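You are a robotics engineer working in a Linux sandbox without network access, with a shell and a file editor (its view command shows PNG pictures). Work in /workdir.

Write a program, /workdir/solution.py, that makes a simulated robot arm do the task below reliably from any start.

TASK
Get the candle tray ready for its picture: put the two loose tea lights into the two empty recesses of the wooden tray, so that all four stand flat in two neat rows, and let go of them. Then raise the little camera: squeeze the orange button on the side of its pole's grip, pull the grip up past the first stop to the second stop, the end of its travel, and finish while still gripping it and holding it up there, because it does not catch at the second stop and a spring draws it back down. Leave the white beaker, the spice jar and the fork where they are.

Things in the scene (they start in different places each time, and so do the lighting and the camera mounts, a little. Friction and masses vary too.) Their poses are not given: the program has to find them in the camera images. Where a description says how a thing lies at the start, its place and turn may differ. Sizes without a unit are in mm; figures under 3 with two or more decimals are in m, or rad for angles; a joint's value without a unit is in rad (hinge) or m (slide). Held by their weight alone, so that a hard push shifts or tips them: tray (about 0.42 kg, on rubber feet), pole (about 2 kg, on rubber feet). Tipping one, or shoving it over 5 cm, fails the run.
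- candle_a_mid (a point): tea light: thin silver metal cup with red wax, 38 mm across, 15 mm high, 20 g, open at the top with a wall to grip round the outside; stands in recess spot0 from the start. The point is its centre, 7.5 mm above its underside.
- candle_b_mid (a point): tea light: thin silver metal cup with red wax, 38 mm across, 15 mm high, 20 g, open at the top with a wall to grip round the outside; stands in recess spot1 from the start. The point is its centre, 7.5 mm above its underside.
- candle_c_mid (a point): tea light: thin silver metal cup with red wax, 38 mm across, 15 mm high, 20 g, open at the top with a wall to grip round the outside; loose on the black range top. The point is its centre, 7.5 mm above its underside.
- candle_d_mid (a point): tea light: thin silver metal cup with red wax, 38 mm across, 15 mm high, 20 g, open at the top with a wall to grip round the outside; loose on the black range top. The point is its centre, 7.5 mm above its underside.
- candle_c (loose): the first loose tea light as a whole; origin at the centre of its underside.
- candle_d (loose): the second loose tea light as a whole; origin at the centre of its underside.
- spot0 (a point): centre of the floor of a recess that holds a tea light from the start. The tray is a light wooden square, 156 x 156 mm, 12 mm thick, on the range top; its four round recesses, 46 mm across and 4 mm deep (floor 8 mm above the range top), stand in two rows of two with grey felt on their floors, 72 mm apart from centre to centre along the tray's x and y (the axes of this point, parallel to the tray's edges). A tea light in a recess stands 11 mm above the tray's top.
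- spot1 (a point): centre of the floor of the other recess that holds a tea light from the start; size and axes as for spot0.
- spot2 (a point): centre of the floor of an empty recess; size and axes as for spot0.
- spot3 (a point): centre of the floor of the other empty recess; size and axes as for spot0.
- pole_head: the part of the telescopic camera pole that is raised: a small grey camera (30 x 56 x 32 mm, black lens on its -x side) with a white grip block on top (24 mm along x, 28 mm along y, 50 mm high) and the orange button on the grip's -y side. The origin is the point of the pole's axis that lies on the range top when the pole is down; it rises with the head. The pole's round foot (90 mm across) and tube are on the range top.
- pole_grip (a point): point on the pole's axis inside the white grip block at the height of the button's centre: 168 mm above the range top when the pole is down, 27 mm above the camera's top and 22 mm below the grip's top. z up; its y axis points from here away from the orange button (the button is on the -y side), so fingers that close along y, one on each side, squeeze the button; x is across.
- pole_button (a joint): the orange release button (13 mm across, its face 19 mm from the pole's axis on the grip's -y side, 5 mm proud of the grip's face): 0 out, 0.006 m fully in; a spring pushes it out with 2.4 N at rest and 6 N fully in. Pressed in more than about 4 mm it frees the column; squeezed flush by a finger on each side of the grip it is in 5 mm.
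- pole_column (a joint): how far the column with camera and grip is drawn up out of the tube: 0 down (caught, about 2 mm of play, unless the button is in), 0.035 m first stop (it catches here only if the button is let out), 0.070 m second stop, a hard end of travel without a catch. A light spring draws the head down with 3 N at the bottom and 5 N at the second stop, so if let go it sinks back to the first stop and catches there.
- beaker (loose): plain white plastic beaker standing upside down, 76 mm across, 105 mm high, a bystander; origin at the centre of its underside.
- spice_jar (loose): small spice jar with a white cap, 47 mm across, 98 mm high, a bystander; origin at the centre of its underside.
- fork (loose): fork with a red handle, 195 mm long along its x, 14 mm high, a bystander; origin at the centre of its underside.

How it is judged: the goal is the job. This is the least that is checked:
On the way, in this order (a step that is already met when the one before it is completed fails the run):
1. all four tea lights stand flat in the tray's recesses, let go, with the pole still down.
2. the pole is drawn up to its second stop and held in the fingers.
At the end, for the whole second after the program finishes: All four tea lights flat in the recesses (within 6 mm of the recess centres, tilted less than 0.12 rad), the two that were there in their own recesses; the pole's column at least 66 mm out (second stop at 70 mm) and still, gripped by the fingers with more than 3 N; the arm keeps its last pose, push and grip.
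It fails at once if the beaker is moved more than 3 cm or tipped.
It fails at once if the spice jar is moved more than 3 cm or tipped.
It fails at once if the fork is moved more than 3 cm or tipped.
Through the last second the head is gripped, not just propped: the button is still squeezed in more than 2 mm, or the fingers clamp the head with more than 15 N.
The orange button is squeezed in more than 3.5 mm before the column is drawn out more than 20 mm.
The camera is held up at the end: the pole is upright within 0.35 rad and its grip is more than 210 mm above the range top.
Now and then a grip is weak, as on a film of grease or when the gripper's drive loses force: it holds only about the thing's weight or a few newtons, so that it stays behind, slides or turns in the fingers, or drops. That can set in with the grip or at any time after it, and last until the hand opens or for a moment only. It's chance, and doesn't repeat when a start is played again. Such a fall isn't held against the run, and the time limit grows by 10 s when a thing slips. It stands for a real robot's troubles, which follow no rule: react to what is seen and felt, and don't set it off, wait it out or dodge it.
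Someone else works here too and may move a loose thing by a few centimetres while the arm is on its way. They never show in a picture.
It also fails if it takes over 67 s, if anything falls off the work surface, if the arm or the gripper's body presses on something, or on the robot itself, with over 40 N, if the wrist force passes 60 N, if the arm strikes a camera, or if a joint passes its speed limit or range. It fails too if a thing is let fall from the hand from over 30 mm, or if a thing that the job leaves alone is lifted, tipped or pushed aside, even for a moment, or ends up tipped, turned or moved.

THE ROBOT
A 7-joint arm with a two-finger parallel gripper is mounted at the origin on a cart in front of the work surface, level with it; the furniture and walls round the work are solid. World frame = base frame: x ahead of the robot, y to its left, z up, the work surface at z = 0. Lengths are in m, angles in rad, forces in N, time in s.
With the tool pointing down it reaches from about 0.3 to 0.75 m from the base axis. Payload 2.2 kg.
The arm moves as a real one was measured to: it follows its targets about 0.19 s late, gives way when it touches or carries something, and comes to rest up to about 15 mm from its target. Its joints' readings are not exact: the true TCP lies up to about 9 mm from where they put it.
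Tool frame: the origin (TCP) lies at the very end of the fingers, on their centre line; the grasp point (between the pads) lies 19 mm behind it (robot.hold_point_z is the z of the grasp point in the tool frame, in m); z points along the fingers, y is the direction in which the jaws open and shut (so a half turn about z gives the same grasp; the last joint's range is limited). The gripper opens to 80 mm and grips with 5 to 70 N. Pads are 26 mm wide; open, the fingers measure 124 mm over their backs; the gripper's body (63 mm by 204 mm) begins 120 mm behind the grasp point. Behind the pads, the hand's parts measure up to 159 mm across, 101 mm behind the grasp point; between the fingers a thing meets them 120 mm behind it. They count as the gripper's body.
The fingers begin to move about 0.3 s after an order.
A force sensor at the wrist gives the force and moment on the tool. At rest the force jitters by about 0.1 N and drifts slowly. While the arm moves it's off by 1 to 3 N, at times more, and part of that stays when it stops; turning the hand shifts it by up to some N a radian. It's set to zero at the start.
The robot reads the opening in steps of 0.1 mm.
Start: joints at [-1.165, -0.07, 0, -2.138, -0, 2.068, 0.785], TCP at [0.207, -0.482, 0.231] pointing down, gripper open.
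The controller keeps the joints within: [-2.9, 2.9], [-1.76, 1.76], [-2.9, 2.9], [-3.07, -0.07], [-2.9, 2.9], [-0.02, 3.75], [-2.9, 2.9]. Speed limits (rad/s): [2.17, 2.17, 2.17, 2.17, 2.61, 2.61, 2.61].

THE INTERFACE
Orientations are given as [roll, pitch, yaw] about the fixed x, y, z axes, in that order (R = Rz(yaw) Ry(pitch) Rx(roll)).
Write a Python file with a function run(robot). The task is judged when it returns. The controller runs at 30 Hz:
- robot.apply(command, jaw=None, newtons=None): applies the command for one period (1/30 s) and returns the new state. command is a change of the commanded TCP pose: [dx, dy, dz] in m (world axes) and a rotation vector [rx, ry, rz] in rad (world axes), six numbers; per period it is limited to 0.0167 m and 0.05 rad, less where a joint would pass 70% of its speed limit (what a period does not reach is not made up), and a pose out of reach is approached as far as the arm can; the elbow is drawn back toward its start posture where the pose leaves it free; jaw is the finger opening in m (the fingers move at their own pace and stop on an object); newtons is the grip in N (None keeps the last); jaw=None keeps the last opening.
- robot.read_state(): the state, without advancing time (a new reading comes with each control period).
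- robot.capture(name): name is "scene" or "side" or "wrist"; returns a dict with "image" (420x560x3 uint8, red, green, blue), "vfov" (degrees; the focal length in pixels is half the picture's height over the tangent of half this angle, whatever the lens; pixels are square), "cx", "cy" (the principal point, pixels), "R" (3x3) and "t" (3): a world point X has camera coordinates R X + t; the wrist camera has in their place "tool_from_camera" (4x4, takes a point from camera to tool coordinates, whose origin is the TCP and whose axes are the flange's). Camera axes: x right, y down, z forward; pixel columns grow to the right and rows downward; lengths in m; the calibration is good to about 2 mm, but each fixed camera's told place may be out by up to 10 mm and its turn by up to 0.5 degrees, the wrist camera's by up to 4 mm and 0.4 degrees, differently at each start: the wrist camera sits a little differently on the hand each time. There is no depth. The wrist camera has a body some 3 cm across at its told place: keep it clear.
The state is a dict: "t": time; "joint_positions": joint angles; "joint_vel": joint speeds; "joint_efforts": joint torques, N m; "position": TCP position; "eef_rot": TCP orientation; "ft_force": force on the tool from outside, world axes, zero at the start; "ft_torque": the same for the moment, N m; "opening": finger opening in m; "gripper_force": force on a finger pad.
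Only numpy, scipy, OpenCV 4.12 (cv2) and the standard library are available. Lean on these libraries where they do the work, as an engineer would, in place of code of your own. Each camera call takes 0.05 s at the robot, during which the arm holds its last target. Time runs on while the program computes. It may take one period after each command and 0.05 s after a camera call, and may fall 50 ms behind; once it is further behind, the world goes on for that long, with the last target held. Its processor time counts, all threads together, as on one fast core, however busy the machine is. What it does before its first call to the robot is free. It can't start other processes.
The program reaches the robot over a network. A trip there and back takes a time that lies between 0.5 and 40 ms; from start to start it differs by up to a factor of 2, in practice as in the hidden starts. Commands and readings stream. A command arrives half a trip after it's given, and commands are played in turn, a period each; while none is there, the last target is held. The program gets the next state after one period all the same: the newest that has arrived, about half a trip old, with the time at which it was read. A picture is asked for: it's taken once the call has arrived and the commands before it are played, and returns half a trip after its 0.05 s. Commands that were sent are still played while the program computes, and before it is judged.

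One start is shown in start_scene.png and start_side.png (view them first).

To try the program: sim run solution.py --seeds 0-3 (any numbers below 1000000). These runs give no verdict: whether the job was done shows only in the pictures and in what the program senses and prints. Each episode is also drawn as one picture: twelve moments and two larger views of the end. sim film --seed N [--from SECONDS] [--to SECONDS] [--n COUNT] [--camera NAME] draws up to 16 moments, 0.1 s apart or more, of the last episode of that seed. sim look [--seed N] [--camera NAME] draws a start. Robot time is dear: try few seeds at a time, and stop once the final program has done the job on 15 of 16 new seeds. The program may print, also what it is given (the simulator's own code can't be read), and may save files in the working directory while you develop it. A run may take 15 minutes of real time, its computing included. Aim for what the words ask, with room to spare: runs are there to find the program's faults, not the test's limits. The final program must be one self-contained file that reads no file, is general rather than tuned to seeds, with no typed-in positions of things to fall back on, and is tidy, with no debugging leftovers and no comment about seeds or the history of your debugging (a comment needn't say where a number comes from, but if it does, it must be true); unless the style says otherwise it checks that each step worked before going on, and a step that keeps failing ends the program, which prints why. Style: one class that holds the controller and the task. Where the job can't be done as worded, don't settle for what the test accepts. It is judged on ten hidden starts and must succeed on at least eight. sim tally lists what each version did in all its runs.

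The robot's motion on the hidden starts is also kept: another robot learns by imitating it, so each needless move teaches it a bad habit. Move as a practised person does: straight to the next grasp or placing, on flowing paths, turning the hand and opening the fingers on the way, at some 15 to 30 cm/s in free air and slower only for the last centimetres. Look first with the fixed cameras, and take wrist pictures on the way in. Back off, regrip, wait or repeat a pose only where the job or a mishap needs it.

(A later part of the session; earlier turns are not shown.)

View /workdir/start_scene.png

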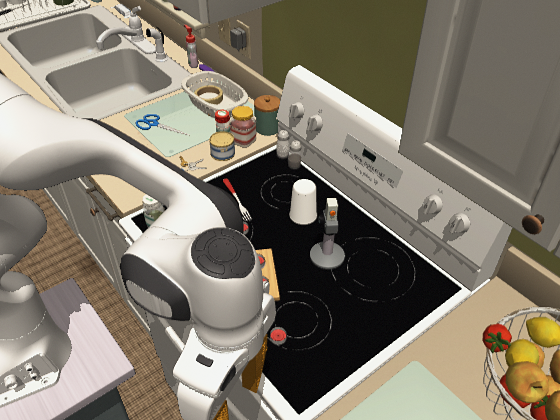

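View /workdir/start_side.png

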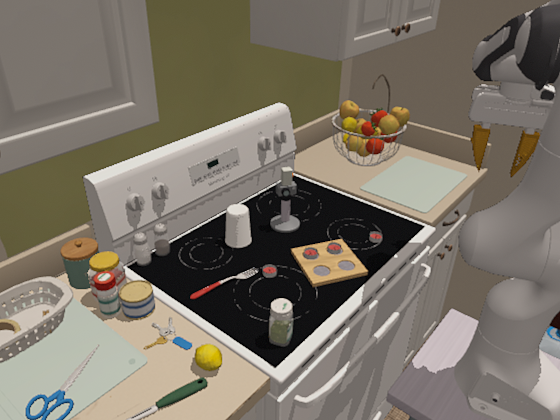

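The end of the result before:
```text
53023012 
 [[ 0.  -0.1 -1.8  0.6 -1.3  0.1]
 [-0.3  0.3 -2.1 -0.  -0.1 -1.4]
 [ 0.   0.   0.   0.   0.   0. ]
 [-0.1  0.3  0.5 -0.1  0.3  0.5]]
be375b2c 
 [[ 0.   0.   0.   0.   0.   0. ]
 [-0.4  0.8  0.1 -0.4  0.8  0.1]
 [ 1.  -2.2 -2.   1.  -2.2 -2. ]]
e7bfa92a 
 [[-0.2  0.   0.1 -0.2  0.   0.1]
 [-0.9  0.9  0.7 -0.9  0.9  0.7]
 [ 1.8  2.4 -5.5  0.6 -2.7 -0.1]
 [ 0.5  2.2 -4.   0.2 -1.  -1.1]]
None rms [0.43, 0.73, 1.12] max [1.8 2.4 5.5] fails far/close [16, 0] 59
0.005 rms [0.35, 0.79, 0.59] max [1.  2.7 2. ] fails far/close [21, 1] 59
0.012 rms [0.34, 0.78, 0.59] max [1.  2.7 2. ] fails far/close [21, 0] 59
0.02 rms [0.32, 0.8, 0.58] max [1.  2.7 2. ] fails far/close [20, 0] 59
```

```bash
cd /workdir && python3 - <<'E'
s=open('dev/traycmp.py').read()
s=s.replace("        else: points,normals=","        elif lim=='both': points,normals=np.vstack([points,points[over>0]-[0,0,.011]]),np.vstack([normals,normals[over>0]])\n        else: points,normals=")
s=s.replace("(None,.005,.012,.02)","(None,'both',.012)").replace("(None,.012)]","res]").replace(">1.8:",">1.3:")
open('dev/traycmp.py','w').write(s)
E
OMP_NUM_THREADS=1 PYTHONPATH=$PYTHONPATH:dev python3 dev/traycmp.py
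```

```text
3253411a 
 [[ 0.4 -1.   1.8  0.4 -1.   1.8  0.4 -1.   1.8]
 [ 0.  -0.8 -0.   0.  -0.8 -0.   0.  -0.8 -0. ]
 [-0.1  0.   0.1 -0.1  0.   0.1 -0.1  0.   0.1]
 [-0.1  0.1  0.  -0.1  0.1  0.  -0.1  0.1  0. ]
 [ 0.   0.2 -0.1  0.   0.2 -0.1  0.   0.2 -0.1]]
53023012 
 [[ 0.  -0.1 -1.8 -0.  -0.1 -1.8  0.6 -1.3  0.1]
 [-0.3  0.3 -2.1  0.6 -1.4  0.4 -0.  -0.1 -1.4]
 [ 0.   0.   0.   0.   0.   0.   0.   0.   0. ]
 [-0.1  0.3  0.5 -0.1  0.3  0.5 -0.1  0.3  0.5]]
6a50a42a 
 [[ 0.8 -0.9 -0.5  0.5 -1.4 -0.3  0.7 -1.  -0.4]
 [ 0.6 -0.2 -0.1  0.2 -1.   0.1  0.1 -1.2  0.1]
 [ 0.1 -0.3 -0.6  0.1 -0.3 -0.6  0.1 -0.3 -0.6]
 [-0.1  0.2  0.  -0.1  0.2  0.  -0.1  0.2  0. ]
 [-0.1  0.2  0.  -0.1  0.2  0.  -0.1  0.2  0. ]
 [-0.2  0.2  0.  -0.2  0.2  0.  -0.2  0.2  0. ]]
7f20bf50 
 [[ 0.4  0.2  0.9  0.4  0.2  0.9  0.4  0.2  0.9]
 [-0.   0.9  0.9 -0.   0.9  0.9 -0.   0.9  0.9]
 [ 0.  -0.6 -1.2  0.1 -0.9 -1.   0.1 -1.  -0.9]
 [-0.  -0.2 -1.4 -0.  -0.4 -1.2 -0.  -0.5 -1.2]]
b3d117bd 
 [[ 0.   0.   0.   0.   0.   0.   0.   0.   0. ]
 [-0.3  0.7  0.3 -0.3  0.7  0.3 -0.3  0.7  0.3]
 [ 0.3 -1.8 -0.2  0.3 -1.8 -0.2  0.3 -1.8 -0.2]]
be375b2c 
 [[ 0.   0.   0.   0.   0.   0.   0.   0.   0. ]
 [-0.4  0.8  0.1 -0.4  0.8  0.1 -0.4  0.8  0.1]
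 [ 1.  -2.2 -2.   1.  -2.2 -2.   1.  -2.2 -2. ]]
c1088b58 
 [[ 0.7  0.5 -0.1 -0.2 -0.1  0.1  0.3  0.2  0.1]
 [ 0.3  0.8 -0.1 -0.6  0.1  0.2 -0.9  0.   0.2]
 [ 0.4 -0.  -1.6  0.1 -0.8 -0.9  0.1 -1.  -0.7]
 [-0.1  0.4 -0.3 -0.4 -0.5  0.6 -0.3 -0.6  0.5]]
e7bfa92a 
 [[-0.  -0.4  0.1 -0.  -0.4  0.1 -0.  -0.4  0.1]
 [-0.7  0.4  0.7 -0.7  0.4  0.7 -0.7  0.4  0.7]
 [ 2.   1.9 -5.5  0.  -1.1 -0.2  0.7 -3.1 -0.1]
 [ 0.7  1.8 -4.   1.2  0.8 -3.   0.4 -1.5 -1.1]]
fbf67cda 
 [[-0.4 -0.6 -0.8 -0.2  0.2 -0.  -0.2  0.8  0.4]
 [-0.6  1.1  0.3 -0.7  0.8  0.1 -0.6  1.6  0.6]
 [ 0.9 -0.7 -0.1  0.8 -0.6 -0.2  0.6 -0.6 -0.2]
 [ 0.4 -0.1  0.1  0.3 -0.   0.   0.2  0.  -0.1]]
None rms [0.44, 0.68, 1.12] max [2.  2.2 5.5] fails far/close [16, 0] 59
both rms [0.35, 0.67, 0.71] max [1.2 2.2 3. ] fails far/close [16, 0] 59
0.012 rms [0.34, 0.81, 0.59] max [1.  3.1 2. ] fails far/close [21, 0] 59
```

```bash
cd /workdir && cat > dev/trayvis2.py <<'E'
from rel import *
def variant(T,lim,n):
    def edges(camera):
        points, normals = T.rectangle(S.TRAY_HALF, S.TRAY_HALF, S.TRAY_TOP, 14)
        over=normals@camera-S.TRAY_HALF
        if lim=='both': points,normals=np.vstack([points,points[over>0]-[0,0,.011]]),np.vstack([normals,normals[over>0]])
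        else: points,normals=points[over<lim],normals[over<lim]
        inward = -T.ring(1, 0, n)
        for recess, centre in enumerate(S.RECESSES):
            if recess not in T.seated: points, normals = np.vstack([points, centre - S.FELT_R * inward]), np.vstack([normals, inward])
        return points, normals
    return edges
tiles=[]
for key,pic in eval(sys.argv[1]):
  D=pickle.load(open(f'data/run_{key}.pkl','rb'));ev=D['ev']
  for lim,n in ((.012,16),(.012,40),('both',40)):
    i=[i for i,x in enumerate(ev) if x['name']=='track_tray' and x['pic']==pic][0];e=ev[i];h=[x for x in ev if x['name']=='held_candle' and x['pic']==pic]
    T,v=replay(D,dict(e,things=ev[i-1]['things']))
    if h: T.blank_out(v,h[0]['r']+np.vstack([T.ring(.02,0),T.ring(.02,-.015)]))
    ed=variant(T,lim,n);pose,sh,er=T.fit_edges(v,T.tray.pose,ed,[("wood", 14), ("wood", 8), ("wood", 4), ("wood edge", 2), ("wood edge", 2)])
    P,_=ed(T.seen_from(pose,v.centre));px=T.project(v,T.placed(pose,P));c=np.clip(px.mean(0),[160,150],[400,270]).astype(int);k=2
    im=cv2.resize(v.image[...,::-1],None,fx=k,fy=k,interpolation=cv2.INTER_CUBIC)
    for p in px: cv2.circle(im,tuple(np.round((p+.5)*k-.5).astype(int).tolist()),1,(255,0,0),-1)
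    im=im[(c[1]-150)*k:(c[1]+150)*k,(c[0]-160)*k:(c[0]+160)*k].copy();cv2.putText(im,'%s %d %s %d %.2f'%(key,pic,lim,n,sh),(5,20),0,.7,(255,255,0),2);tiles.append(im);print(key,pic,lim,n,(pose*[1e3,1e3,1e3,57.3]).round(1),(er*1e3).round(2),round(sh,2))
sheet(tiles,3)
E
PYTHONPATH=$PYTHONPATH:dev python3 dev/trayvis2.py "[('e7bfa92a',20),('e7bfa92a',21),('53023012',12)]"
```

View /workdir/pics/w.png

```text
e7bfa92a 20 0.012 16 [529.6  49.2   5.1  22. ] [0.22 0.25 0.27 4.7 ] 0.81
e7bfa92a 20 0.012 40 [530.   50.6   4.   20.6] [0.26 0.16 0.32 5.55] 0.74
e7bfa92a 20 both 40 [528.9  51.2   5.   21.9] [0.14 0.11 0.3  1.83] 0.65
e7bfa92a 21 0.012 16 [529.3  50.8   4.2  22.4] [0.19 0.29 0.27 3.68] 0.65
e7bfa92a 21 0.012 40 [529.6  51.1   4.9  20.6] [0.21 0.15 0.25 4.17] 0.48
e7bfa92a 21 both 40 [528.3  51.7   5.6  22. ] [0.12 0.1  0.23 1.6 ] 0.52
53023012 12 0.012 16 [ 515.2 -133.6    4.7   31.6] [0.15 0.23 0.33 2.58] 0.85
53023012 12 0.012 40 [ 514.8 -132.7    3.3   31.4] [0.09 0.14 0.24 1.69] 0.92
53023012 12 both 40 [ 514.6 -132.3    2.7   31.5] [0.08 0.08 0.17 1.28] 0.92
```

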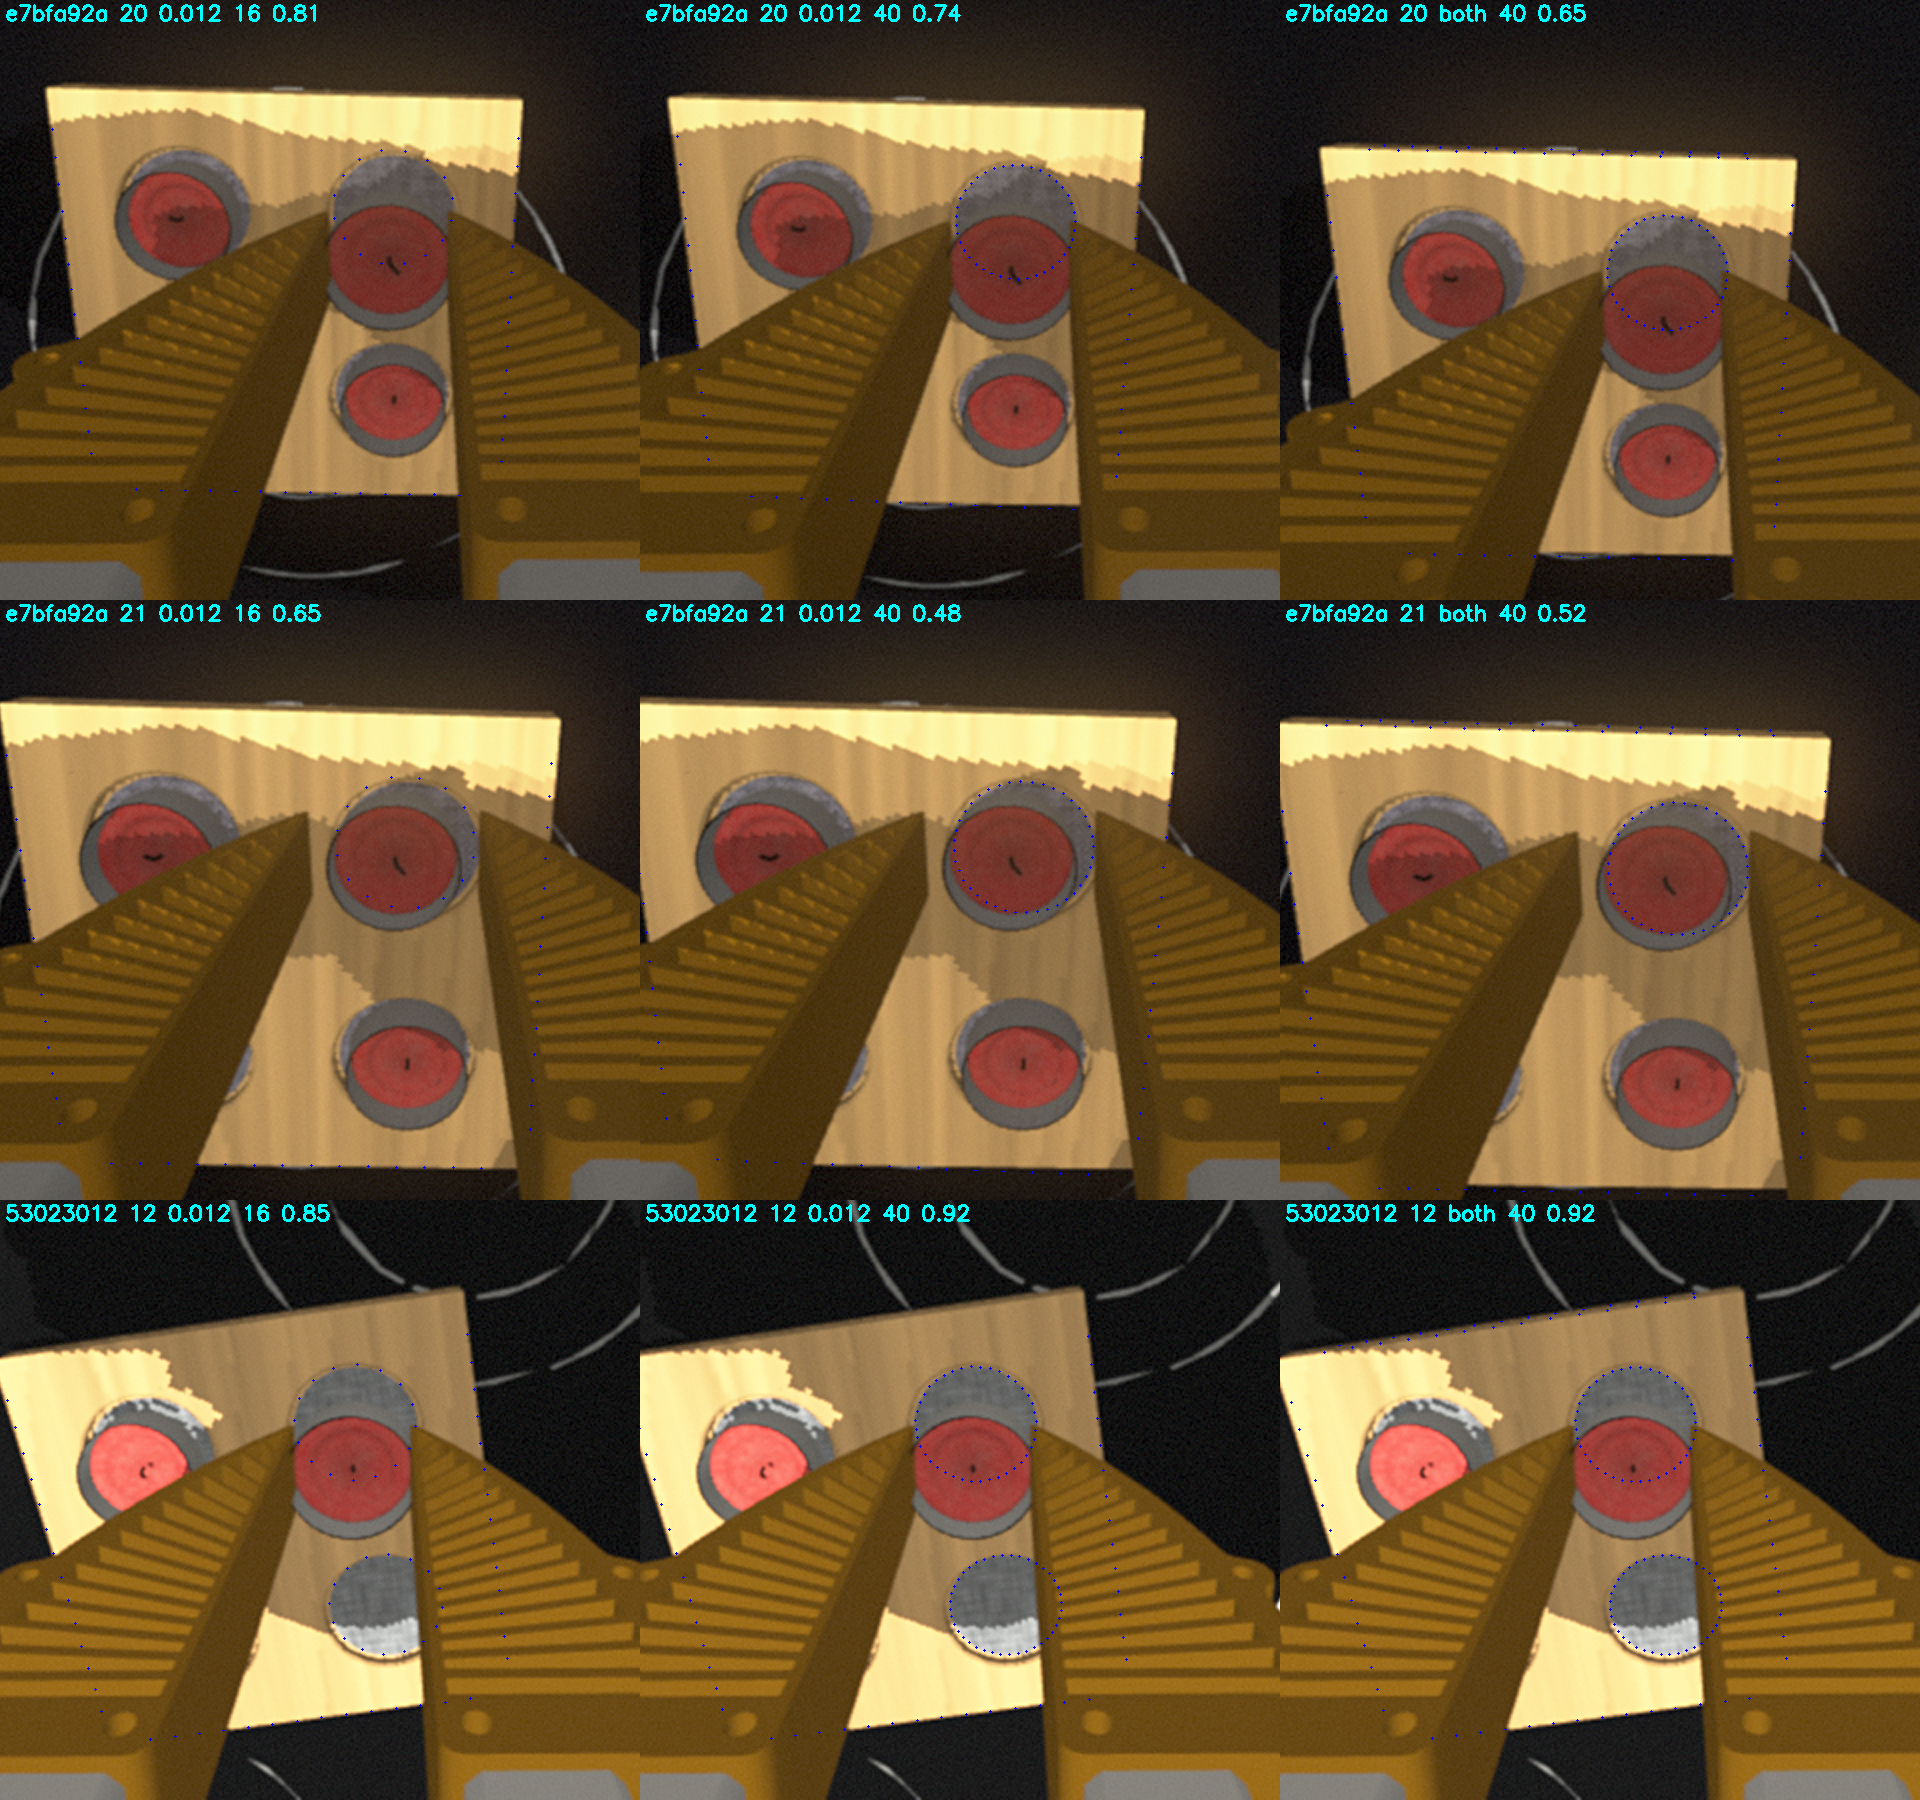

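```bash
cd /workdir && PYTHONPATH=$PYTHONPATH:dev python3 - <<'E'
import ed
from ed import rep,between,save
between('''        """The tray's outline, which''','''        for recess, centre in enumerate(RECESSES):''','''        """The tray's top edges, the lower edges of the sides that face the camera, and the bare felts."""
        points, normals = self.rectangle(TRAY_HALF, TRAY_HALF, TRAY_TOP, 14)
        facing = normals @ camera > TRAY_HALF
        points, normals = np.vstack([points, points[facing] * [1, 1, 0.1]]), np.vstack([normals, normals[facing]])
        inward = -self.ring(1, 0, 36)
''')
save()
E
cat > dev/dist.py <<'E'
from rel import *
import glob
np.set_printoptions(precision=2,suppress=True,linewidth=200)
Ks=np.arange(-.12,.121,.03);print(Ks)
for f in sorted(glob.glob('data/run_*.pkl')):
    D=pickle.load(open(f,'rb'));ev=D['ev'];rows=[];zs=[]
    for i,e in enumerate(ev):
        if e['name']=='track_tray' and e['r'] and e['pos'][2]<.08 and ev[i-1]['name']=='held_candle' and ev[i-1]['r'] is not None:
            T,v=replay(D,e);T.blank_out(v,ev[i-1]['r']+np.vstack([T.ring(.02,0),T.ring(.02,-.015)]));c=D['pics'][e['pic']]['c'];pp=np.array([c['cx'],c['cy']]);fo=210/np.tan(np.radians(c['vfov'])/2);row=[];z=[]
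            for k in Ks:
                def pr(view,P): p=S.CandleTrayTask.project(view,P)-pp;return pp+p*(1+k*(p**2).sum(-1,keepdims=True)/fo**2)
                T.project=pr;pose,sh,er=T.fit_edges(v,T.tray.pose,T.tray_edges,[("wood", 8), ("wood", 4), ("wood edge", 2), ("wood edge", 2)]);row.append(1/np.prod(er[:3]*1e3)**(1/3));z.append(pose[2]*1e3)
            rows.append(np.array(row)/max(row));zs.append(z)
    if rows: print(f[9:17],len(rows),'fo %.0f'%fo,np.mean(rows,0),'z',np.median(zs,0)[[2,4,6]])
E
OMP_NUM_THREADS=1 PYTHONPATH=$PYTHONPATH:dev python3 dev/dist.py
```

```text
[-0.12 -0.09 -0.06 -0.03  0.    0.03  0.06  0.09  0.12]
3253411a 5 fo 334 [0.76 0.8  0.83 0.83 0.94 0.95 0.95 0.86 0.81] z [8.29 4.48 1.32]
53023012 3 fo 334 [0.68 0.73 0.77 0.89 0.97 0.97 0.93 0.9  0.84] z [7.72 4.54 1.19]
5b2aaf9d 8 fo 334 [0.68 0.74 0.78 0.86 0.86 0.89 0.87 0.85 0.78] z [9.35 5.82 2.31]
5cb23768 4 fo 334 [0.79 0.85 0.93 0.99 0.97 0.95 0.94 0.88 0.82] z [6.67 4.07 1.8 ]
6a50a42a 4 fo 334 [0.65 0.69 0.78 0.91 0.96 1.   0.89 0.79 0.76] z [7.38 3.82 0.54]
7d64456f 8 fo 334 [0.7  0.75 0.83 0.88 0.97 0.94 0.82 0.75 0.71] z [7.78 4.55 0.78]
7f20bf50 4 fo 334 [0.68 0.75 0.82 0.92 0.98 0.92 0.86 0.8  0.76] z [9.05 4.88 1.42]
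873c668f 7 fo 334 [0.79 0.83 0.87 0.92 0.95 0.94 0.89 0.86 0.77] z [8.51 5.07 0.69]
8938fa1c 6 fo 334 [0.66 0.72 0.82 0.88 0.99 0.97 0.88 0.83 0.75] z [10.01  6.44  2.31]
8ad7cb7b 7 fo 334 [0.71 0.78 0.81 0.95 0.97 0.92 0.82 0.74 0.69] z [8.18 4.38 1.02]
b3d117bd 5 fo 334 [0.77 0.83 0.88 0.95 0.98 0.95 0.93 0.9  0.8 ] z [6.86 4.33 1.64]
ba915a1b 4 fo 334 [0.7  0.77 0.82 0.9  0.97 1.   0.97 0.91 0.83] z [7.7  5.32 2.67]
be375b2c 3 fo 334 [0.77 0.88 0.96 0.96 0.97 0.94 0.91 0.86 0.83] z [5.64 2.96 0.83]
c1088b58 6 fo 334 [0.76 0.8  0.87 0.85 0.91 0.91 0.92 0.84 0.75] z [9.34 5.05 1.29]
db22df1f 4 fo 334 [0.72 0.77 0.83 0.93 1.   0.91 0.85 0.78 0.74] z [8.14 5.04 1.99]
e7bfa92a 7 fo 334 [0.74 0.79 0.79 0.83 0.94 0.99 0.92 0.82 0.81] z [8.97 5.45 1.77]
fbf67cda 5 fo 334 [0.7  0.78 0.81 0.89 0.95 0.95 0.9  0.87 0.84] z [6.53 4.19 1.53]
```

```bash
cd /workdir && PYTHONPATH=$PYTHONPATH:dev python3 - <<'E'
import ed
from ed import rep,between,save
rep('''the errors of those readings cancel. A pose is [x, y, z, yaw]; the tool points down.
Lengths''','''the errors of those readings cancel. A pose is [x, y, z, yaw]; the tool points down,
except that it leans a little where the pole stands too near a wall cabinet.
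Lengths''')
rep('CRUISE, ACCEL, TURN_RATE = 0.28, 0.7, 1.2','CRUISE, ACCEL, TURN_RATE, LEAN_RATE = 0.28, 0.7, 1.2, 0.2')
rep('''
# Tea lights and tray
''','''
# The built-in wall cabinets beside the range: lower front corner, and which way each runs along y
CABINETS = [(np.array([0.655, -0.365, 0.457]), -1), (np.array([0.655, 0.268, 0.457]), 1)]
HEADROOM = 0.022
# What may reach them, as spheres in the tool frame: the wrist, the gripper's body and its camera
UPPER_HAND = np.array([(0, 0, z, 0.048) for z in (-0.35, -0.32, -0.29, -0.26, -0.23)]
                      + [(0, y, -0.172, 0.042) for y in (-0.07, 0, 0.07)] + [(0.072, 0.014, -0.185, 0.02)])

# Tea lights and tray
''')
rep('''CANDLE_GRASP_Z = 0.0055     # fingertips above the underside, so that they clear the tray
CANDLE_GRIP = 15.0
''','''CANDLE_GRASP_Z = 0.0035     # fingertips above the underside: low, where the wax backs the thin wall
CANDLE_GRIP = 7.0           # gentle, or the thin wall catches in the pads
TIPS_OVER_TRAY = 0.0012
''')
rep('''        self.sent_position = np.array(self.state["position"], float)
''','''        self.lean = self.wanted_lean = 0.0      # of the hand, about the axis along which the jaws shut
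        self.sent_position = np.array(self.state["position"], float)
''')
rep('''self.history = [np.r_[self.state["t"], self.ref]]''','''self.history = [np.r_[self.state["t"], self.ref, self.lean]]''')
rep('''self.history[-30:] + [np.r_[self.state["t"], self.ref]]''','''self.history[-30:] + [np.r_[self.state["t"], self.ref, self.lean]]''')
rep('''    def downward(yaw):
        return Rotation.from_euler("xyz", [np.pi, 0, yaw])''','''    def downward(yaw, lean=0.0):
        return Rotation.from_euler("xyz", [np.pi, lean, yaw])''')
rep('''        self.ref = np.array(ref, float)
''','''        self.ref = np.array(ref, float)
        self.lean += np.clip(self.wanted_lean - self.lean, -LEAN_RATE * DT, LEAN_RATE * DT)
''')
rep('* self.downward(self.ref[3])','* self.downward(self.ref[3], self.lean)')
rep('self.downward(due[3]) *','self.downward(*due[3:]) *')
rep('(self.ref - due) * [1, 1, 1, 0.2]','(history[-1, 1:] - due) * [1, 1, 1, 0.2, 0.3]')
# grasp and release heights
rep('''    def pick(self, candle):''','''    def tips_on_tray(self):
        return self.tray.pose[2] + TRAY_TOP + TIPS_OVER_TRAY

    def grasp_point(self, candle):
        x, y, z = candle.pose[:3] + [0, 0, CANDLE_GRASP_Z]
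        return np.array([x, y, max(z, self.tips_on_tray()) if self.on_tray(candle.pose[:3]) else z])

    def pick(self, candle):''')
rep('''            position = candle.pose[:3] + [0, 0, CANDLE_GRASP_Z]
''','''            position = self.grasp_point(candle)
''')
rep('np.r_[candle.pose[:3] + [0, 0, CANDLE_GRASP_Z], goal[3]]','np.r_[self.grasp_point(candle), goal[3]]')
rep('tolerance=0.003, touch=(0.005, 0.004))','tolerance=0.003, touch=(0.005, 0.003))')
rep('''        hang = np.array([0, 0, CANDLE_GRASP_Z - self.miss[2]])      # its underside in the tool frame
''','''        hang = self.grasp_point(candle) - candle.pose[:3] - [0, 0, self.miss[2]]    # its underside in the tool frame
''')
rep('''            return self.recess_position(recess) - self.downward(yaw).apply(hang)
''','''            return np.r_[(self.recess_position(recess) - self.downward(yaw).apply(hang))[:2], self.tips_on_tray()]
''')
rep('touch=(0.02, 0), holding','touch=(0.02, TIPS_OVER_TRAY), holding')
rep('''        self.track_tray(view)
        if not self.track_candle(view, candle):
            return "the tea light is not where''','''        self.track_tray(view, covered=[recess])
        if not self.track_candle(view, candle):
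            return "the tea light is not where''')
rep('def tray_edges(self, camera):','def tray_edges(self, camera, covered):')
rep('''            if recess not in self.seated:
                points, normals''','''            if recess not in covered:
                points, normals''')
rep('''    def track_tray(self, view):
        pose = self.tray.pose
''','''    def track_tray(self, view, covered=()):
        def edges(camera):
            return self.tray_edges(camera, [*self.seated, *covered])

        pose = self.tray.pose
''')
rep('view, pose, self.tray_edges, stages','view, pose, edges, stages')
rep('view, start, self.tray_edges, stages','view, start, edges, stages')
rep('share < 0.55 or','share < 0.5 or')
# pole
rep('''            return np.r_[position, turns[np.argmin(abs(turns - yaw))]]
''','''            yaw = turns[np.argmin(abs(turns - yaw))]
            self.wanted_lean = self.least_lean(self.pole.pose[:3] + [0, 0, POLE_GRASP_Z], yaw, SECOND_STOP + 0.02)
            offset = self.downward(yaw, self.wanted_lean).apply([0, 0, self.robot.hold_point_z])
            return np.r_[position - offset * [1, 1, 0], yaw]
''')
rep('''    @staticmethod
    def reachable_yaws''','''    def headroom(self, poses, lean):
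        """Least gap between the upper part of the hand at each pose and the wall cabinets."""
        centres = self.placed(poses, self.downward(0, lean).apply(UPPER_HAND[:, :3]))
        gaps = [np.linalg.norm(np.maximum((corner - centres) * [1, way, 1], 0), axis=-1) for corner, way in CABINETS]
        return np.min(gaps - UPPER_HAND[:, 3], axis=(0, -1))

    def least_lean(self, position, yaw, rise):
        """The lean that just keeps the hand clear of the cabinets while it rises from a position."""
        poses = np.r_[position, yaw] + np.linspace(0, [0, 0, rise, 0], 4)
        leans = np.linspace(-0.24, 0.24, 25)
        lacking = np.array([max(HEADROOM - self.headroom(poses, lean).min(), 0) for lean in leans])
        return leans[np.argmin(100 * lacking + abs(leans))]

    def gaps(self, poses, jaw):
        """Least gap between the hand at each pose and anything tall or overhead."""
        obstacles = self.obstacles()
        tall = obstacles[obstacles[:, 2] > TALL]
        return np.minimum(self.clearance(poses, jaw, tall), self.headroom(poses, self.wanted_lean))

    @staticmethod
    def reachable_yaws''')
rep('''            tall = self.obstacles()
            tall = tall[tall[:, 2] > TALL]
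            gaps = self.clearance(poses[:, ::2], jaw, tall)
''','''            gaps = self.gaps(poses[:, ::2], jaw)
''')
# search
rep('''                vantages.append(np.r_[thing.pose[:2] + 0.09 * behind / np.linalg.norm(behind), OVERHEAD])
''','''                x, y = thing.pose[:2] + 0.09 * behind / np.linalg.norm(behind)
                vantages.append(np.array([min(x, CABINETS[0][0][0] - 0.09), y, OVERHEAD]))
''')
rep('''                self.move_straight(np.r_[vantage, yaw])
''','''                gaps = self.gaps(np.linspace(self.ref, np.r_[vantage, yaw], 20), self.jaw)
                if gaps.min() < min(gaps[0] - 0.002, 0.01):
                    continue
                self.move_straight(np.r_[vantage, yaw])
''')
save()
E
grep -n "def plan_path" -A48 solution.py
```

```text
599:    def plan_path(self, goal, jaw, above, straight, carrying):
600-        """The shortest arc that clears the tall things: lengths along it, poses and speed limits."""
601-        start = self.ref
602-        across = goal[:2] - start[:2]
603-        span = np.linalg.norm(across)
604-        if span < 0.008 and abs(goal[3] - start[3]) < 0.15:
605-            path = np.linspace(start, goal, 40)
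606-        else:
607-            if span < 0.06:
608-                above = np.clip(start[2] - goal[2], straight + 0.01, above)
609-            last = goal[:3] + [0, 0, straight]
610-            first = np.r_[start[:2], max(start[2], last[2] if span < 0.06 else 0.04)]
611-            aside = np.array([-across[1], across[0], 0]) / max(span, 0.15)
612-            controls = []
613-            for up in (0, 0.04, 0.09, 0.15, 0.22):
614-                for down in (0, 0.05, 0.11, 0.17):
615-                    for detour in (0, -0.07, 0.07, -0.15, 0.15, -0.25, 0.25):
616-                        out = np.r_[start[:2], max(first[2], min(above, 0.08)) + up]
617-                        into = np.r_[goal[:2], goal[2] + above + down]
618-                        controls.append([first, out, (out + into) / 2 + detour * aside, into, last])
619-            basis = BSpline.design_matrix(np.linspace(0, 1, 61), [0, 0, 0, 0, 0.5, 1, 1, 1, 1], 3).toarray()
620-            curves = basis @ np.array(controls)
621-            lengths = np.cumsum(np.linalg.norm(np.diff(curves, axis=1, prepend=curves[:, :1]), axis=2), axis=1)
622-            share = np.clip(lengths / lengths[:, -1:] / 0.85, 0, 1)
623-            poses = np.dstack([curves, start[3] + (goal[3] - start[3]) * share ** 2 * (3 - 2 * share)])
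624-            gaps = self.gaps(poses[:, ::2], jaw)
625-            # Near its ends the path cannot be clearer than they are
626-            from_end = np.linalg.norm(curves[:, ::2, None, :2] - [start[:2], goal[:2]], axis=3)
627-            wanted = np.minimum(0.035, (gaps[:, None, [0, -1]] + 0.7 * from_end).min(axis=2))
628-            radius = np.linalg.norm(curves[..., :2], axis=2)
629-            cost = (lengths[:, -1] + 15 * np.maximum(wanted - gaps, 0).max(axis=1)
630-                    + carrying * curves[..., 2].max(axis=1) + 10 * abs(radius - np.clip(radius, *REACH)).max(axis=1))
631-            best = poses[np.argmin(cost)]
632-            path = np.vstack([np.linspace(start, best[0], 4)[:-1], best, np.linspace(best[-1], goal, 16)[1:]])
633-
634-        steps = np.linalg.norm(np.diff(path[:, :3], axis=0), axis=1) + 1e-7
635-        arc = np.r_[0, np.cumsum(steps)]
636-        heading = np.diff(path, axis=0) / steps[:, None]
637-        bend = np.linalg.norm(np.diff(heading[:, :3], axis=0), axis=1) / np.maximum(steps[1:], 0.002)
638-        limit = np.minimum(CRUISE, LANDING_SPEED + SLOWING * (arc[-1] - arc))
639-        limit[1:] = np.minimum(limit[1:], TURN_RATE / (abs(heading[:, 3]) + 1e-6))
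640-        limit[1:-1] = np.minimum(limit[1:-1], np.maximum(0.1, np.sqrt(1.2 / (bend + 1e-6))))
641-        for i in range(len(steps) - 1, -1, -1):
642-            limit[i] = min(limit[i], np.sqrt(limit[i + 1] ** 2 + 2 * ACCEL * steps[i]))
643-        return arc, path, limit
644-
645-    # ------------------------------------------------------------------ pictures
646-
647-    @staticmethod
```

```bash
cd /workdir && PYTHONPATH=$PYTHONPATH:dev python3 - <<'E'
import ed
from ed import rep,between,save
between('''            if span < 0.06:
                above''','''        steps = np.linalg.norm(np.diff(path[:, :3]''','''            if span < 0.06:
                above = np.clip(start[2] - goal[2], straight + 0.01, above)
            last = goal[:3] + [0, 0, straight]
            first = np.r_[start[:2], max(start[2], last[2] if span < 0.06 else 0.04)]
            aside = np.array([-across[1], across[0], 0]) / max(span, 0.15)
            shapes = np.array(list(product((0, 0.04, 0.09, 0.15, 0.22), (0, 0.05, 0.11, 0.17, -0.08),
                                           (0, -0.07, 0.07, -0.15, 0.15, -0.25, 0.25))))
            controls = []
            for up, down, detour in shapes:
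                out = np.r_[start[:2], max(first[2], min(above, 0.08)) + up]
                into = np.r_[goal[:2], goal[2] + max(above + down, straight + 0.01)]
                controls.append([first, out, (out + into) / 2 + detour * aside, into, last])
            basis = BSpline.design_matrix(np.linspace(0, 1, 61), [0, 0, 0, 0, 0.5, 1, 1, 1, 1], 3).toarray()
            curves = basis @ np.array(controls)
            lengths = np.cumsum(np.linalg.norm(np.diff(curves, axis=1, prepend=curves[:, :1]), axis=2), axis=1)
            share = np.clip(lengths / lengths[:, -1:] / 0.85, 0, 1)
            poses = np.dstack([curves, start[3] + (goal[3] - start[3]) * share ** 2 * (3 - 2 * share)])
            gaps = self.gaps(poses[:, ::2], jaw)
            # Near its ends the path cannot be clearer than they are
            from_end = np.linalg.norm(curves[:, ::2, None, :2] - [start[:2], goal[:2]], axis=3)
            wanted = np.minimum(0.035, (gaps[:, None, [0, -1]] + 0.7 * from_end).min(axis=2))
            radius = np.linalg.norm(curves[..., :2], axis=2)
            # The counter to the left of the range is cluttered
            astray = np.maximum(abs(radius - np.clip(radius, *REACH)), curves[..., 1] - self.range_top[:, 1].max())
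            # Coming in low leaves less time to look and correct, so it is kept for ducking under a cabinet
            cost = (lengths[:, -1] + 15 * np.maximum(wanted - gaps, 0).max(axis=1) + 10 * astray.max(axis=1)
                    + carrying * curves[..., 2].max(axis=1) + 0.25 * (shapes[:, 1] < 0))
            best = poses[np.argmin(cost)]
            path = np.vstack([np.linspace(start, best[0], 4)[:-1], best, np.linspace(best[-1], goal, 16)[1:]])

''')
rep('from types import SimpleNamespace','from itertools import product\nfrom types import SimpleNamespace')
rep('"""The shortest arc that clears the tall things: lengths','"""The shortest arc that keeps clear of things: lengths')
save()
s=open('dev/plan.py').read()
s=s.replace("def one(f):\n    d=","def one(f):\n    f,mod=f if isinstance(f,tuple) else (f,None)\n    d=")
s=s.replace("T0.tray,T0.pole,T0.seated","T0.tray,T0.pole,T0.seated;T.range_top=T0.range_top\n    if mod: T.pole.pose[:]=[mod[0],mod[1],0,np.radians(mod[2])];max(T.loose_candles(),key=lambda c:c.pose[1]).pose[:2]=mod[3:]")
s=s.replace("s['joint_positions'][6]]","s['joint_positions'][6],s['eef_rot'][1]]")
s=s.replace("+('!q7'","+' H%3.0f'%(min(.099,min(T.headroom(p[:4],p[5]) for p in P))*1e3)+('!q7'").replace("c>.045","c>.05")
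s=s.replace("leg(np.r_[p,ys[np.argmin(abs(ys-T.ref[3]))]],","y=ys[np.argmin(abs(ys-T.ref[3]))];T.wanted_lean=T.least_lean(p,y,.09);leg(np.r_[p,y],")
s=s.replace("+' P%3.0f'%(","+' lean %.2f'%T.lean+' P%3.0f'%(").replace("[0,0,.0055];leg(np.r_[p,T.clearest_yaw(p,T.ref[3],[c])]","[0,0,.0035];leg(np.r_[p,T.clearest_yaw(p,T.ref[3],[c])]")
s=s.replace("glob.glob('data/s2/*.pkl')))","glob.glob('data/s2/*.pkl'))+[('data/s2/'+sorted(__import__('os').listdir('data/s2'))[k],m) for k,m in ((1,(.63,-.331,297,.65,.235)),(2,(.65,-.34,340,.66,.21)),(4,(.6,-.38,270,.63,.24)),(11,(.67,-.31,320,.64,.22)))])")
open('dev/plan.py','w').write(s)
s=open('dev/loop.py').read().replace("T.add_thing('beaker',[.9,0,0,0])","T.add_thing('beaker',[.9,0,0,0]);T.range_top=np.array([[.9,.26]])");open('dev/loop.py','w').write(s)
E
export OMP_NUM_THREADS=1 OPENBLAS_NUM_THREADS=1; PYTHONPATH=$PYTHONPATH:dev python3 dev/plan.py
```

```text
00  -10° 3.2s z23 T 40/ 41 L 48/ 49 H 99 |   5° 3.6s z13 T 23/ 55 L 16/ 16 H 99 | 105° 3.4s z11 T 34/ 34 L 15/ 73 H 99 |  -5° 2.8s z 7 T 33/ 50 L 15/ 15 H 99 |  82° 3.4s z26 T 60/ 99 L 11/ 99 H 99 lean 0.00 P 35
01   65° 4.5s z23 T 71/ 99 L 21/ 21 H 92 |   0° 2.6s z 7 T 68/ 68 L 20/ 40 H 96 |   0° 2.6s z12 T 34/ 34 L 35/ 42 H 99 | -35° 2.7s z 7 T 34/ 47 L 15/ 16 H 99 | -23° 3.0s z26 T 55/ 78 L 12/ 99 H 95 lean 0.00 P 43
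02    0° 4.2s z23 T 73/ 99 L 28/ 28 H 99 |   5° 2.8s z 7 T 45/ 45 L 25/ 25 H 99 |   0° 2.9s z12 T 45/ 99 L 17/ 18 H 73 |   0° 3.1s z 7 T 39/ 39 L 16/ 19 H 82 |   2° 3.0s z26 T 45/ 94 L 16/ 99 H 59 lean 0.00 P 39
03  -20° 3.1s z23 T 45/ 46 L 53/ 54 H 99 |   5° 3.2s z13 T 39/ 75 L 15/ 16 H 96 |   0° 2.7s z11 T 20/ 21 L 15/ 49 H 99 | -30° 2.9s z 7 T 21/ 32 L 17/ 18 H 99 |  62° 3.0s z26 T 84/ 99 L 15/ 99 H 51 lean 0.00 P 32
04  140° 4.2s z23 T 32/ 39 L 46/ 47 H 99 |   0° 2.9s z 7 T 38/ 67 L 15/ 15 H 99 |  65° 2.8s z12 T 37/ 39 L 14/ 39 H 98 |  -5° 2.6s z 7 T 39/ 99 L 17/ 18 H 99 |  -3° 3.4s z24 T 99/ 99 L 15/ 99 H 79 lean 0.00 P 31
05    0° 2.9s z23 T 48/ 49 L 74/ 74 H 99 |   0° 2.8s z 7 T 45/ 70 L 34/ 36 H 99 |  35° 2.9s z12 T 69/ 92 L 11/ 11 H 99 |  15° 2.6s z 7 T 88/ 89 L 11/ 18 H 99 | -33° 3.0s z24 T 99/ 99 L 15/ 99 H 60 lean 0.00 P 36
06    0° 3.2s z23 T 79/ 81 L 96/ 98 H 56 |   5° 3.6s z 7 T 45/ 86 L 23/ 23 H 67 |  10° 2.8s z12 T 36/ 37 L 23/ 99 H 99 | -10° 2.8s z 7 T 30/ 80 L 18/ 19 H 99 |   2° 3.3s z24 T 80/ 99 L 18/ 99 H 93 lean 0.00 P 32
07  -30° 2.9s z23 T 40/ 41 L 50/ 50 H 99 |   0° 3.9s z20 T 33/ 69 L 14/ 15 H 99 |  25° 2.6s z12 T 59/ 59 L 13/ 25 H 66 |   0° 2.7s z 7 T 44/ 44 L 16/ 16 H 77 |  22° 3.1s z25 T 44/ 99 L 11/ 99 H 99 lean 0.00 P 45
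08    0° 3.2s z23 T 79/ 80 L 27/ 27 H 99 |   0° 2.3s z 7 T 73/ 75 L 24/ 24 H 99 |  45° 2.9s z12 T 34/ 34 L 24/ 99 H 99 |   0° 2.6s z 7 T 30/ 83 L 16/ 16 H 99 | -58° 3.1s z24 T 82/ 99 L 12/ 99 H 78 lean 0.00 P 34
09    0° 4.2s z23 T 70/ 99 L 53/ 53 H 99 |   0° 2.4s z 7 T 69/ 69 L 16/ 16 H 99 |   0° 2.6s z12 T 69/ 99 L 15/ 52 H 41 |   0° 2.8s z 7 T 39/ 40 L 15/ 15 H 51 |  37° 3.1s z25 T 39/ 88 L 11/ 99 H 99 lean 0.00 P 44
10    0° 3.9s z23 T 94/ 99 L 64/ 69 H 99 |   0° 2.4s z 7 T 93/ 94 L 15/ 15 H 99 |   0° 2.9s z12 T 93/ 99 L 14/ 19 H 99 |   0° 3.1s z 7 T 38/ 38 L 15/ 15 H 99 |  17° 3.1s z27 T 43/ 43 L 10/ 99 H 75 lean 0.00 P 35
11    0° 4.2s z23 T 99/ 99 L 24/ 24 H 99 | -20° 2.5s z 7 T 99/ 99 L 17/ 17 H 99 |   5° 2.7s z12 T 99/ 99 L 17/ 29 H 98 |  -5° 2.8s z 7 T 44/ 44 L 16/ 17 H 99 |  17° 3.0s z24 T 44/ 99 L 15/ 99 H 99 lean 0.00 P 34
12  -35° 3.2s z23 T 48/ 51 L 62/ 64 H 81 |   5° 3.2s z 7 T 42/ 82 L 16/ 16 H 89 |   5° 2.4s z12 T 81/ 94 L 15/ 89 H 99 |   0° 2.2s z 7 T 84/ 84 L 14/ 14 H 99 |  42° 3.3s z24 T 84/ 99 L 10/ 99 H 81 lean 0.00 P 32
13    0° 4.5s z23 T 79/ 99 L 24/ 26 H 99 |  30° 2.6s z 7 T 68/ 68 L 25/ 25 H 99 |  10° 2.6s z12 T 68/ 99 L 17/ 17 H 52 | -10° 2.8s z 7 T 33/ 33 L 16/ 18 H 67 |  17° 3.0s z26 T 69/ 74 L 15/ 99 H 95 lean 0.00 P 33
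14    0° 4.3s z23 T 72/ 99 L 51/ 52 H 99 |   0° 2.7s z 7 T 46/ 46 L 16/ 16 H 99 |   0° 3.0s z12 T 46/ 91 L 15/ 54 H 36 |   0° 3.1s z 7 T 44/ 44 L 16/ 16 H 52 |  -3° 3.1s z24 T 44/ 99 L 11/ 99 H 46 lean 0.00 P 35
15    0° 3.2s z23 T 30/ 31 L 55/ 56 H 99 |   5° 2.8s z 7 T 29/ 97 L 23/ 23 H 99 |  -8° 3.1s z24 T 74/ 74 L 22/ 99 H 88 lean 0.00 P 34
16    0° 4.4s z23 T 88/ 99 L 18/ 19 H 99 |   0° 2.4s z 7 T 99/ 99 L 17/ 26 H 99 |  30° 2.6s z12 T 99/ 99 L  8/  8 H 55 |   0° 2.7s z 7 T 94/ 94 L  7/ 16 H 70 |   7° 3.0s z24 T 40/ 40 L 11/ 99 H 99 lean 0.00 P 36
17   35° 3.1s z23 T 41/ 41 L 39/ 40 H 99 |   5° 2.4s z 7 T 38/ 51 L 25/ 26 H 99 | -15° 3.4s z15 T 16/ 17 L 25/ 99 H 99 |   0° 2.9s z 9 T 13/ 99 L 18/ 18 H 99 | -18° 3.1s z24 T 99/ 99 L 15/ 99 H 39 lean 0.00 P 34
18  180° 4.6s z23 T 23/ 24 L 31/ 32 H 99 |  10° 2.7s z 7 T 22/ 99 L 25/ 25 H 99 |   0° 2.7s z12 T 41/ 41 L 25/ 99 H 99 |   0° 2.3s z 7 T 41/ 56 L 18/ 18 H 99 |  17° 3.5s z26 T 55/ 99 L 15/ 99 H 59 lean 0.00 P 48
19  -45° 2.8s z23 T 38/ 39 L 46/ 47 H 99 |  15° 3.1s z10 T 27/ 74 L 17/ 18 H 99 |  20° 3.1s z12 T 41/ 41 L 17/ 96 H 99 |  -5° 2.9s z 7 T 34/ 99 L 17/ 18 H 99 |  22° 3.1s z24 T 99/ 99 L 15/ 99 H 85 lean 0.00 P 34
20    0° 3.9s z23 T 67/ 99 L 50/ 50 H 99 |  -5° 2.6s z 7 T 51/ 51 L 15/ 15 H 99 | 115° 3.6s z12 T 51/ 99 L 13/ 14 H 99 |  10° 2.9s z 7 T 47/ 48 L 13/ 19 H 99 |  87° 3.3s z25 T 45/ 86 L 17/ 99 H 86 lean 0.00 P 41
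21    0° 2.9s z23 T 87/ 91 L 94/ 96 H 99 |   0° 3.6s z 7 T 30/ 82 L 25/ 29 H 79 |   0° 2.5s z12 T 46/ 46 L 28/ 95 H 99 |  -5° 2.3s z 7 T 41/ 42 L 17/ 17 H 99 |  52° 3.1s z25 T 97/ 99 L 15/ 99 H 99 lean 0.00 P 42
22   -5° 3.1s z23 T 40/ 42 L 67/ 68 H 99 |   0° 3.3s z 7 T 29/ 70 L 16/ 16 H 99 |   0° 2.4s z12 T 41/ 41 L 15/ 63 H 99 |  40° 2.6s z 7 T 32/ 32 L 21/ 21 H 99 |   2° 3.0s z26 T 70/ 99 L 20/ 99 H 96 lean 0.00 P 32
23    0° 4.5s z23 T 79/ 99 L 36/ 37 H 99 |  10° 2.9s z 7 T 63/ 64 L 15/ 15 H 99 | -25° 3.0s z12 T 63/ 99 L 14/ 15 H 63 | -20° 3.1s z 7 T 42/ 42 L 15/ 18 H 74 |  42° 3.0s z26 T 43/ 90 L 16/ 99 H 38 lean 0.00 P 41
24  -55° 3.1s z23 T 45/ 47 L 56/ 57 H 98 |  15° 2.9s z 7 T 36/ 99 L 16/ 16 H 99 |  45° 3.4s z19 T 29/ 31 L 15/ 70 H 99 |   0° 3.0s z13 T 28/ 91 L 19/ 19 H 84 |  -8° 3.3s z24 T 91/ 99 L 12/ 99 H 37 lean -0.20 P 34
25  -70° 3.0s z23 T 44/ 44 L 53/ 53 H 99 |  20° 2.9s z 9 T 36/ 60 L 16/ 16 H 99 | 135° 3.8s z11 T 59/ 88 L 11/ 12 H 99 |   0° 2.2s z 7 T 69/ 69 L 12/ 20 H 99 | -88° 3.4s z24 T 69/ 99 L 18/ 99 H 45 lean 0.00 P 34
26  -40° 3.2s z23 T 39/ 39 L 50/ 51 H 99 |  10° 2.5s z 7 T 39/ 93 L 16/ 16 H 99 |  10° 2.7s z12 T 41/ 41 L 15/ 46 H 99 |   0° 2.8s z 7 T 41/ 50 L 15/ 15 H 99 |  57° 3.1s z25 T 95/ 99 L 11/ 99 H 99 lean 0.00 P 45
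27   25° 3.2s z23 T 23/ 24 L 46/ 47 H 99 |   0° 2.8s z 7 T 24/ 65 L 35/ 35 H 99 | 150° 4.1s z12 T 33/ 34 L 34/ 52 H 90 |   0° 2.7s z 7 T 32/ 33 L 20/ 21 H 96 |  42° 3.2s z24 T 28/ 99 L 19/ 99 H 99 lean 0.00 P 34
28  170° 4.5s z23 T 26/ 27 L 27/ 27 H 99 |   5° 2.4s z 7 T 26/ 99 L 24/ 24 H 99 |   0° 2.9s z12 T 99/ 99 L 23/ 55 H 99 |   0° 2.5s z 7 T 82/ 83 L 19/ 19 H 99 |  42° 3.3s z26 T 83/ 99 L 16/ 99 H 45 lean 0.00 P 39
29   15° 3.1s z23 T 18/ 19 L 35/ 35 H 99 |   0° 2.9s z10 T 18/ 68 L 23/ 23 H 99 | 100° 3.3s z11 T  2/  2 L -5/ -4 H 99 |  -5° 2.6s z10 T  1/ 62 L -4/ 17 H 99 | -83° 3.3s z25 T 62/ 99 L 15/ 99 H 99 lean 0.00 P 40
30  -10° 3.1s z23 T 25/ 26 L 51/ 52 H 99 |   0° 3.1s z 7 T 26/ 81 L 16/ 16 H 99 |   0° 2.5s z12 T 47/ 48 L 15/ 18 H 99 |   0° 2.6s z 7 T 43/ 43 L 16/ 16 H 99 |   7° 3.1s z24 T 43/ 99 L 11/ 99 H 99 lean 0.00 P 34
31    0° 4.3s z23 T 62/ 62 L 99/ 99 H 99 |  -5° 3.3s z 7 T 61/ 69 L 15/ 15 H 99 | -20° 2.6s z12 T 28/ 29 L 14/ 54 H 99 |  45° 2.5s z 7 T 28/ 31 L 16/ 17 H 99 |  -3° 3.0s z24 T 99/ 99 L 13/ 99 H 39 lean -0.20 P 30
32  -25° 3.0s z23 T 25/ 25 L 50/ 50 H 99 |  20° 2.5s z 7 T 25/ 99 L 17/ 17 H 99 | -15° 2.8s z12 T 23/ 24 L 17/ 78 H 99 |  15° 2.5s z 7 T 24/ 90 L 18/ 18 H 99 | -18° 3.3s z24 T 89/ 99 L 16/ 99 H 58 lean 0.00 P 32
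33    0° 4.4s z23 T 87/ 99 L 86/ 86 H 99 |  15° 2.6s z 7 T 68/ 68 L 24/ 24 H 99 |  60° 2.9s z12 T 68/ 99 L 14/ 15 H 20 |  20° 2.8s z 7 T 46/ 47 L 13/ 19 H 42 | -88° 3.4s z26 T 69/ 99 L 17/ 99 H 69 lean 0.00 P 35
34  -65° 3.2s z23 T 36/ 38 L 44/ 46 H 98 |  20° 2.8s z 7 T 31/ 37 L 16/ 17 H 99 |  30° 3.0s z12 T 37/ 46 L 16/ 99 H 99 |   0° 2.6s z 7 T 45/ 76 L 16/ 16 H 99 |  22° 3.1s z24 T 75/ 99 L 11/ 99 H 57 lean 0.00 P 35
35    0° 3.2s z23 T 36/ 37 L 56/ 57 H 99 |   0° 2.2s z 7 T 35/ 66 L 16/ 16 H 99 |   7° 3.1s z26 T 99/ 99 L 12/ 99 H 75 lean 0.00 P 35
13   60° 4.6s z23 T 73/ 99 L 19/ 19 H 62 |   0° 2.5s z 7 T 69/ 69 L 18/ 39 H 67 |  60° 2.8s z 8 T 69/ 99 L 17/ 18 H 27 |   0° 3.0s z 7 T 44/ 44 L 18/ 18 H 24 |  64° 3.3s z24 T 44/ 99 L 16/ 99 H 29 lean 0.14 P 35
14    0° 4.3s z23 T 72/ 99 L 71/ 71 H 99 |   0° 2.7s z 7 T 46/ 46 L 16/ 16 H 99 |   0° 3.1s z12 T 38/ 99 L 14/ 63 H 21 |   0° 3.2s z 7 T 44/ 44 L 15/ 16 H 39 |  47° 3.1s z24 T 44/ 99 L  9/ 99 H  4 lean -0.14 P 28
16    0° 4.4s z23 T 88/ 99 L 43/ 44 H 99 |   0° 2.4s z 7 T 99/ 99 L 26/ 26 H 99 |   0° 2.6s z 8 T 99/ 99 L 26/ 47 H 28 |  -5° 2.9s z 7 T 99/ 99 L 19/ 19 H 23 | -18° 3.5s z24 T 95/ 95 L 17/ 99 H 24 lean -0.24 P 31
23  140° 4.7s z23 T 69/ 99 L 15/ 16 H 69 |   0° 3.0s z 7 T 92/ 99 L 15/ 27 H 76 |   0° 3.0s z 8 T 89/ 99 L-13/-13 H 39 |   5° 3.2s z 7 T 57/ 57 L-13/ 19 H 35 |  62° 3.1s z24 T 54/ 99 L 17/ 99 H 27 lean 0.12 P 37
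```

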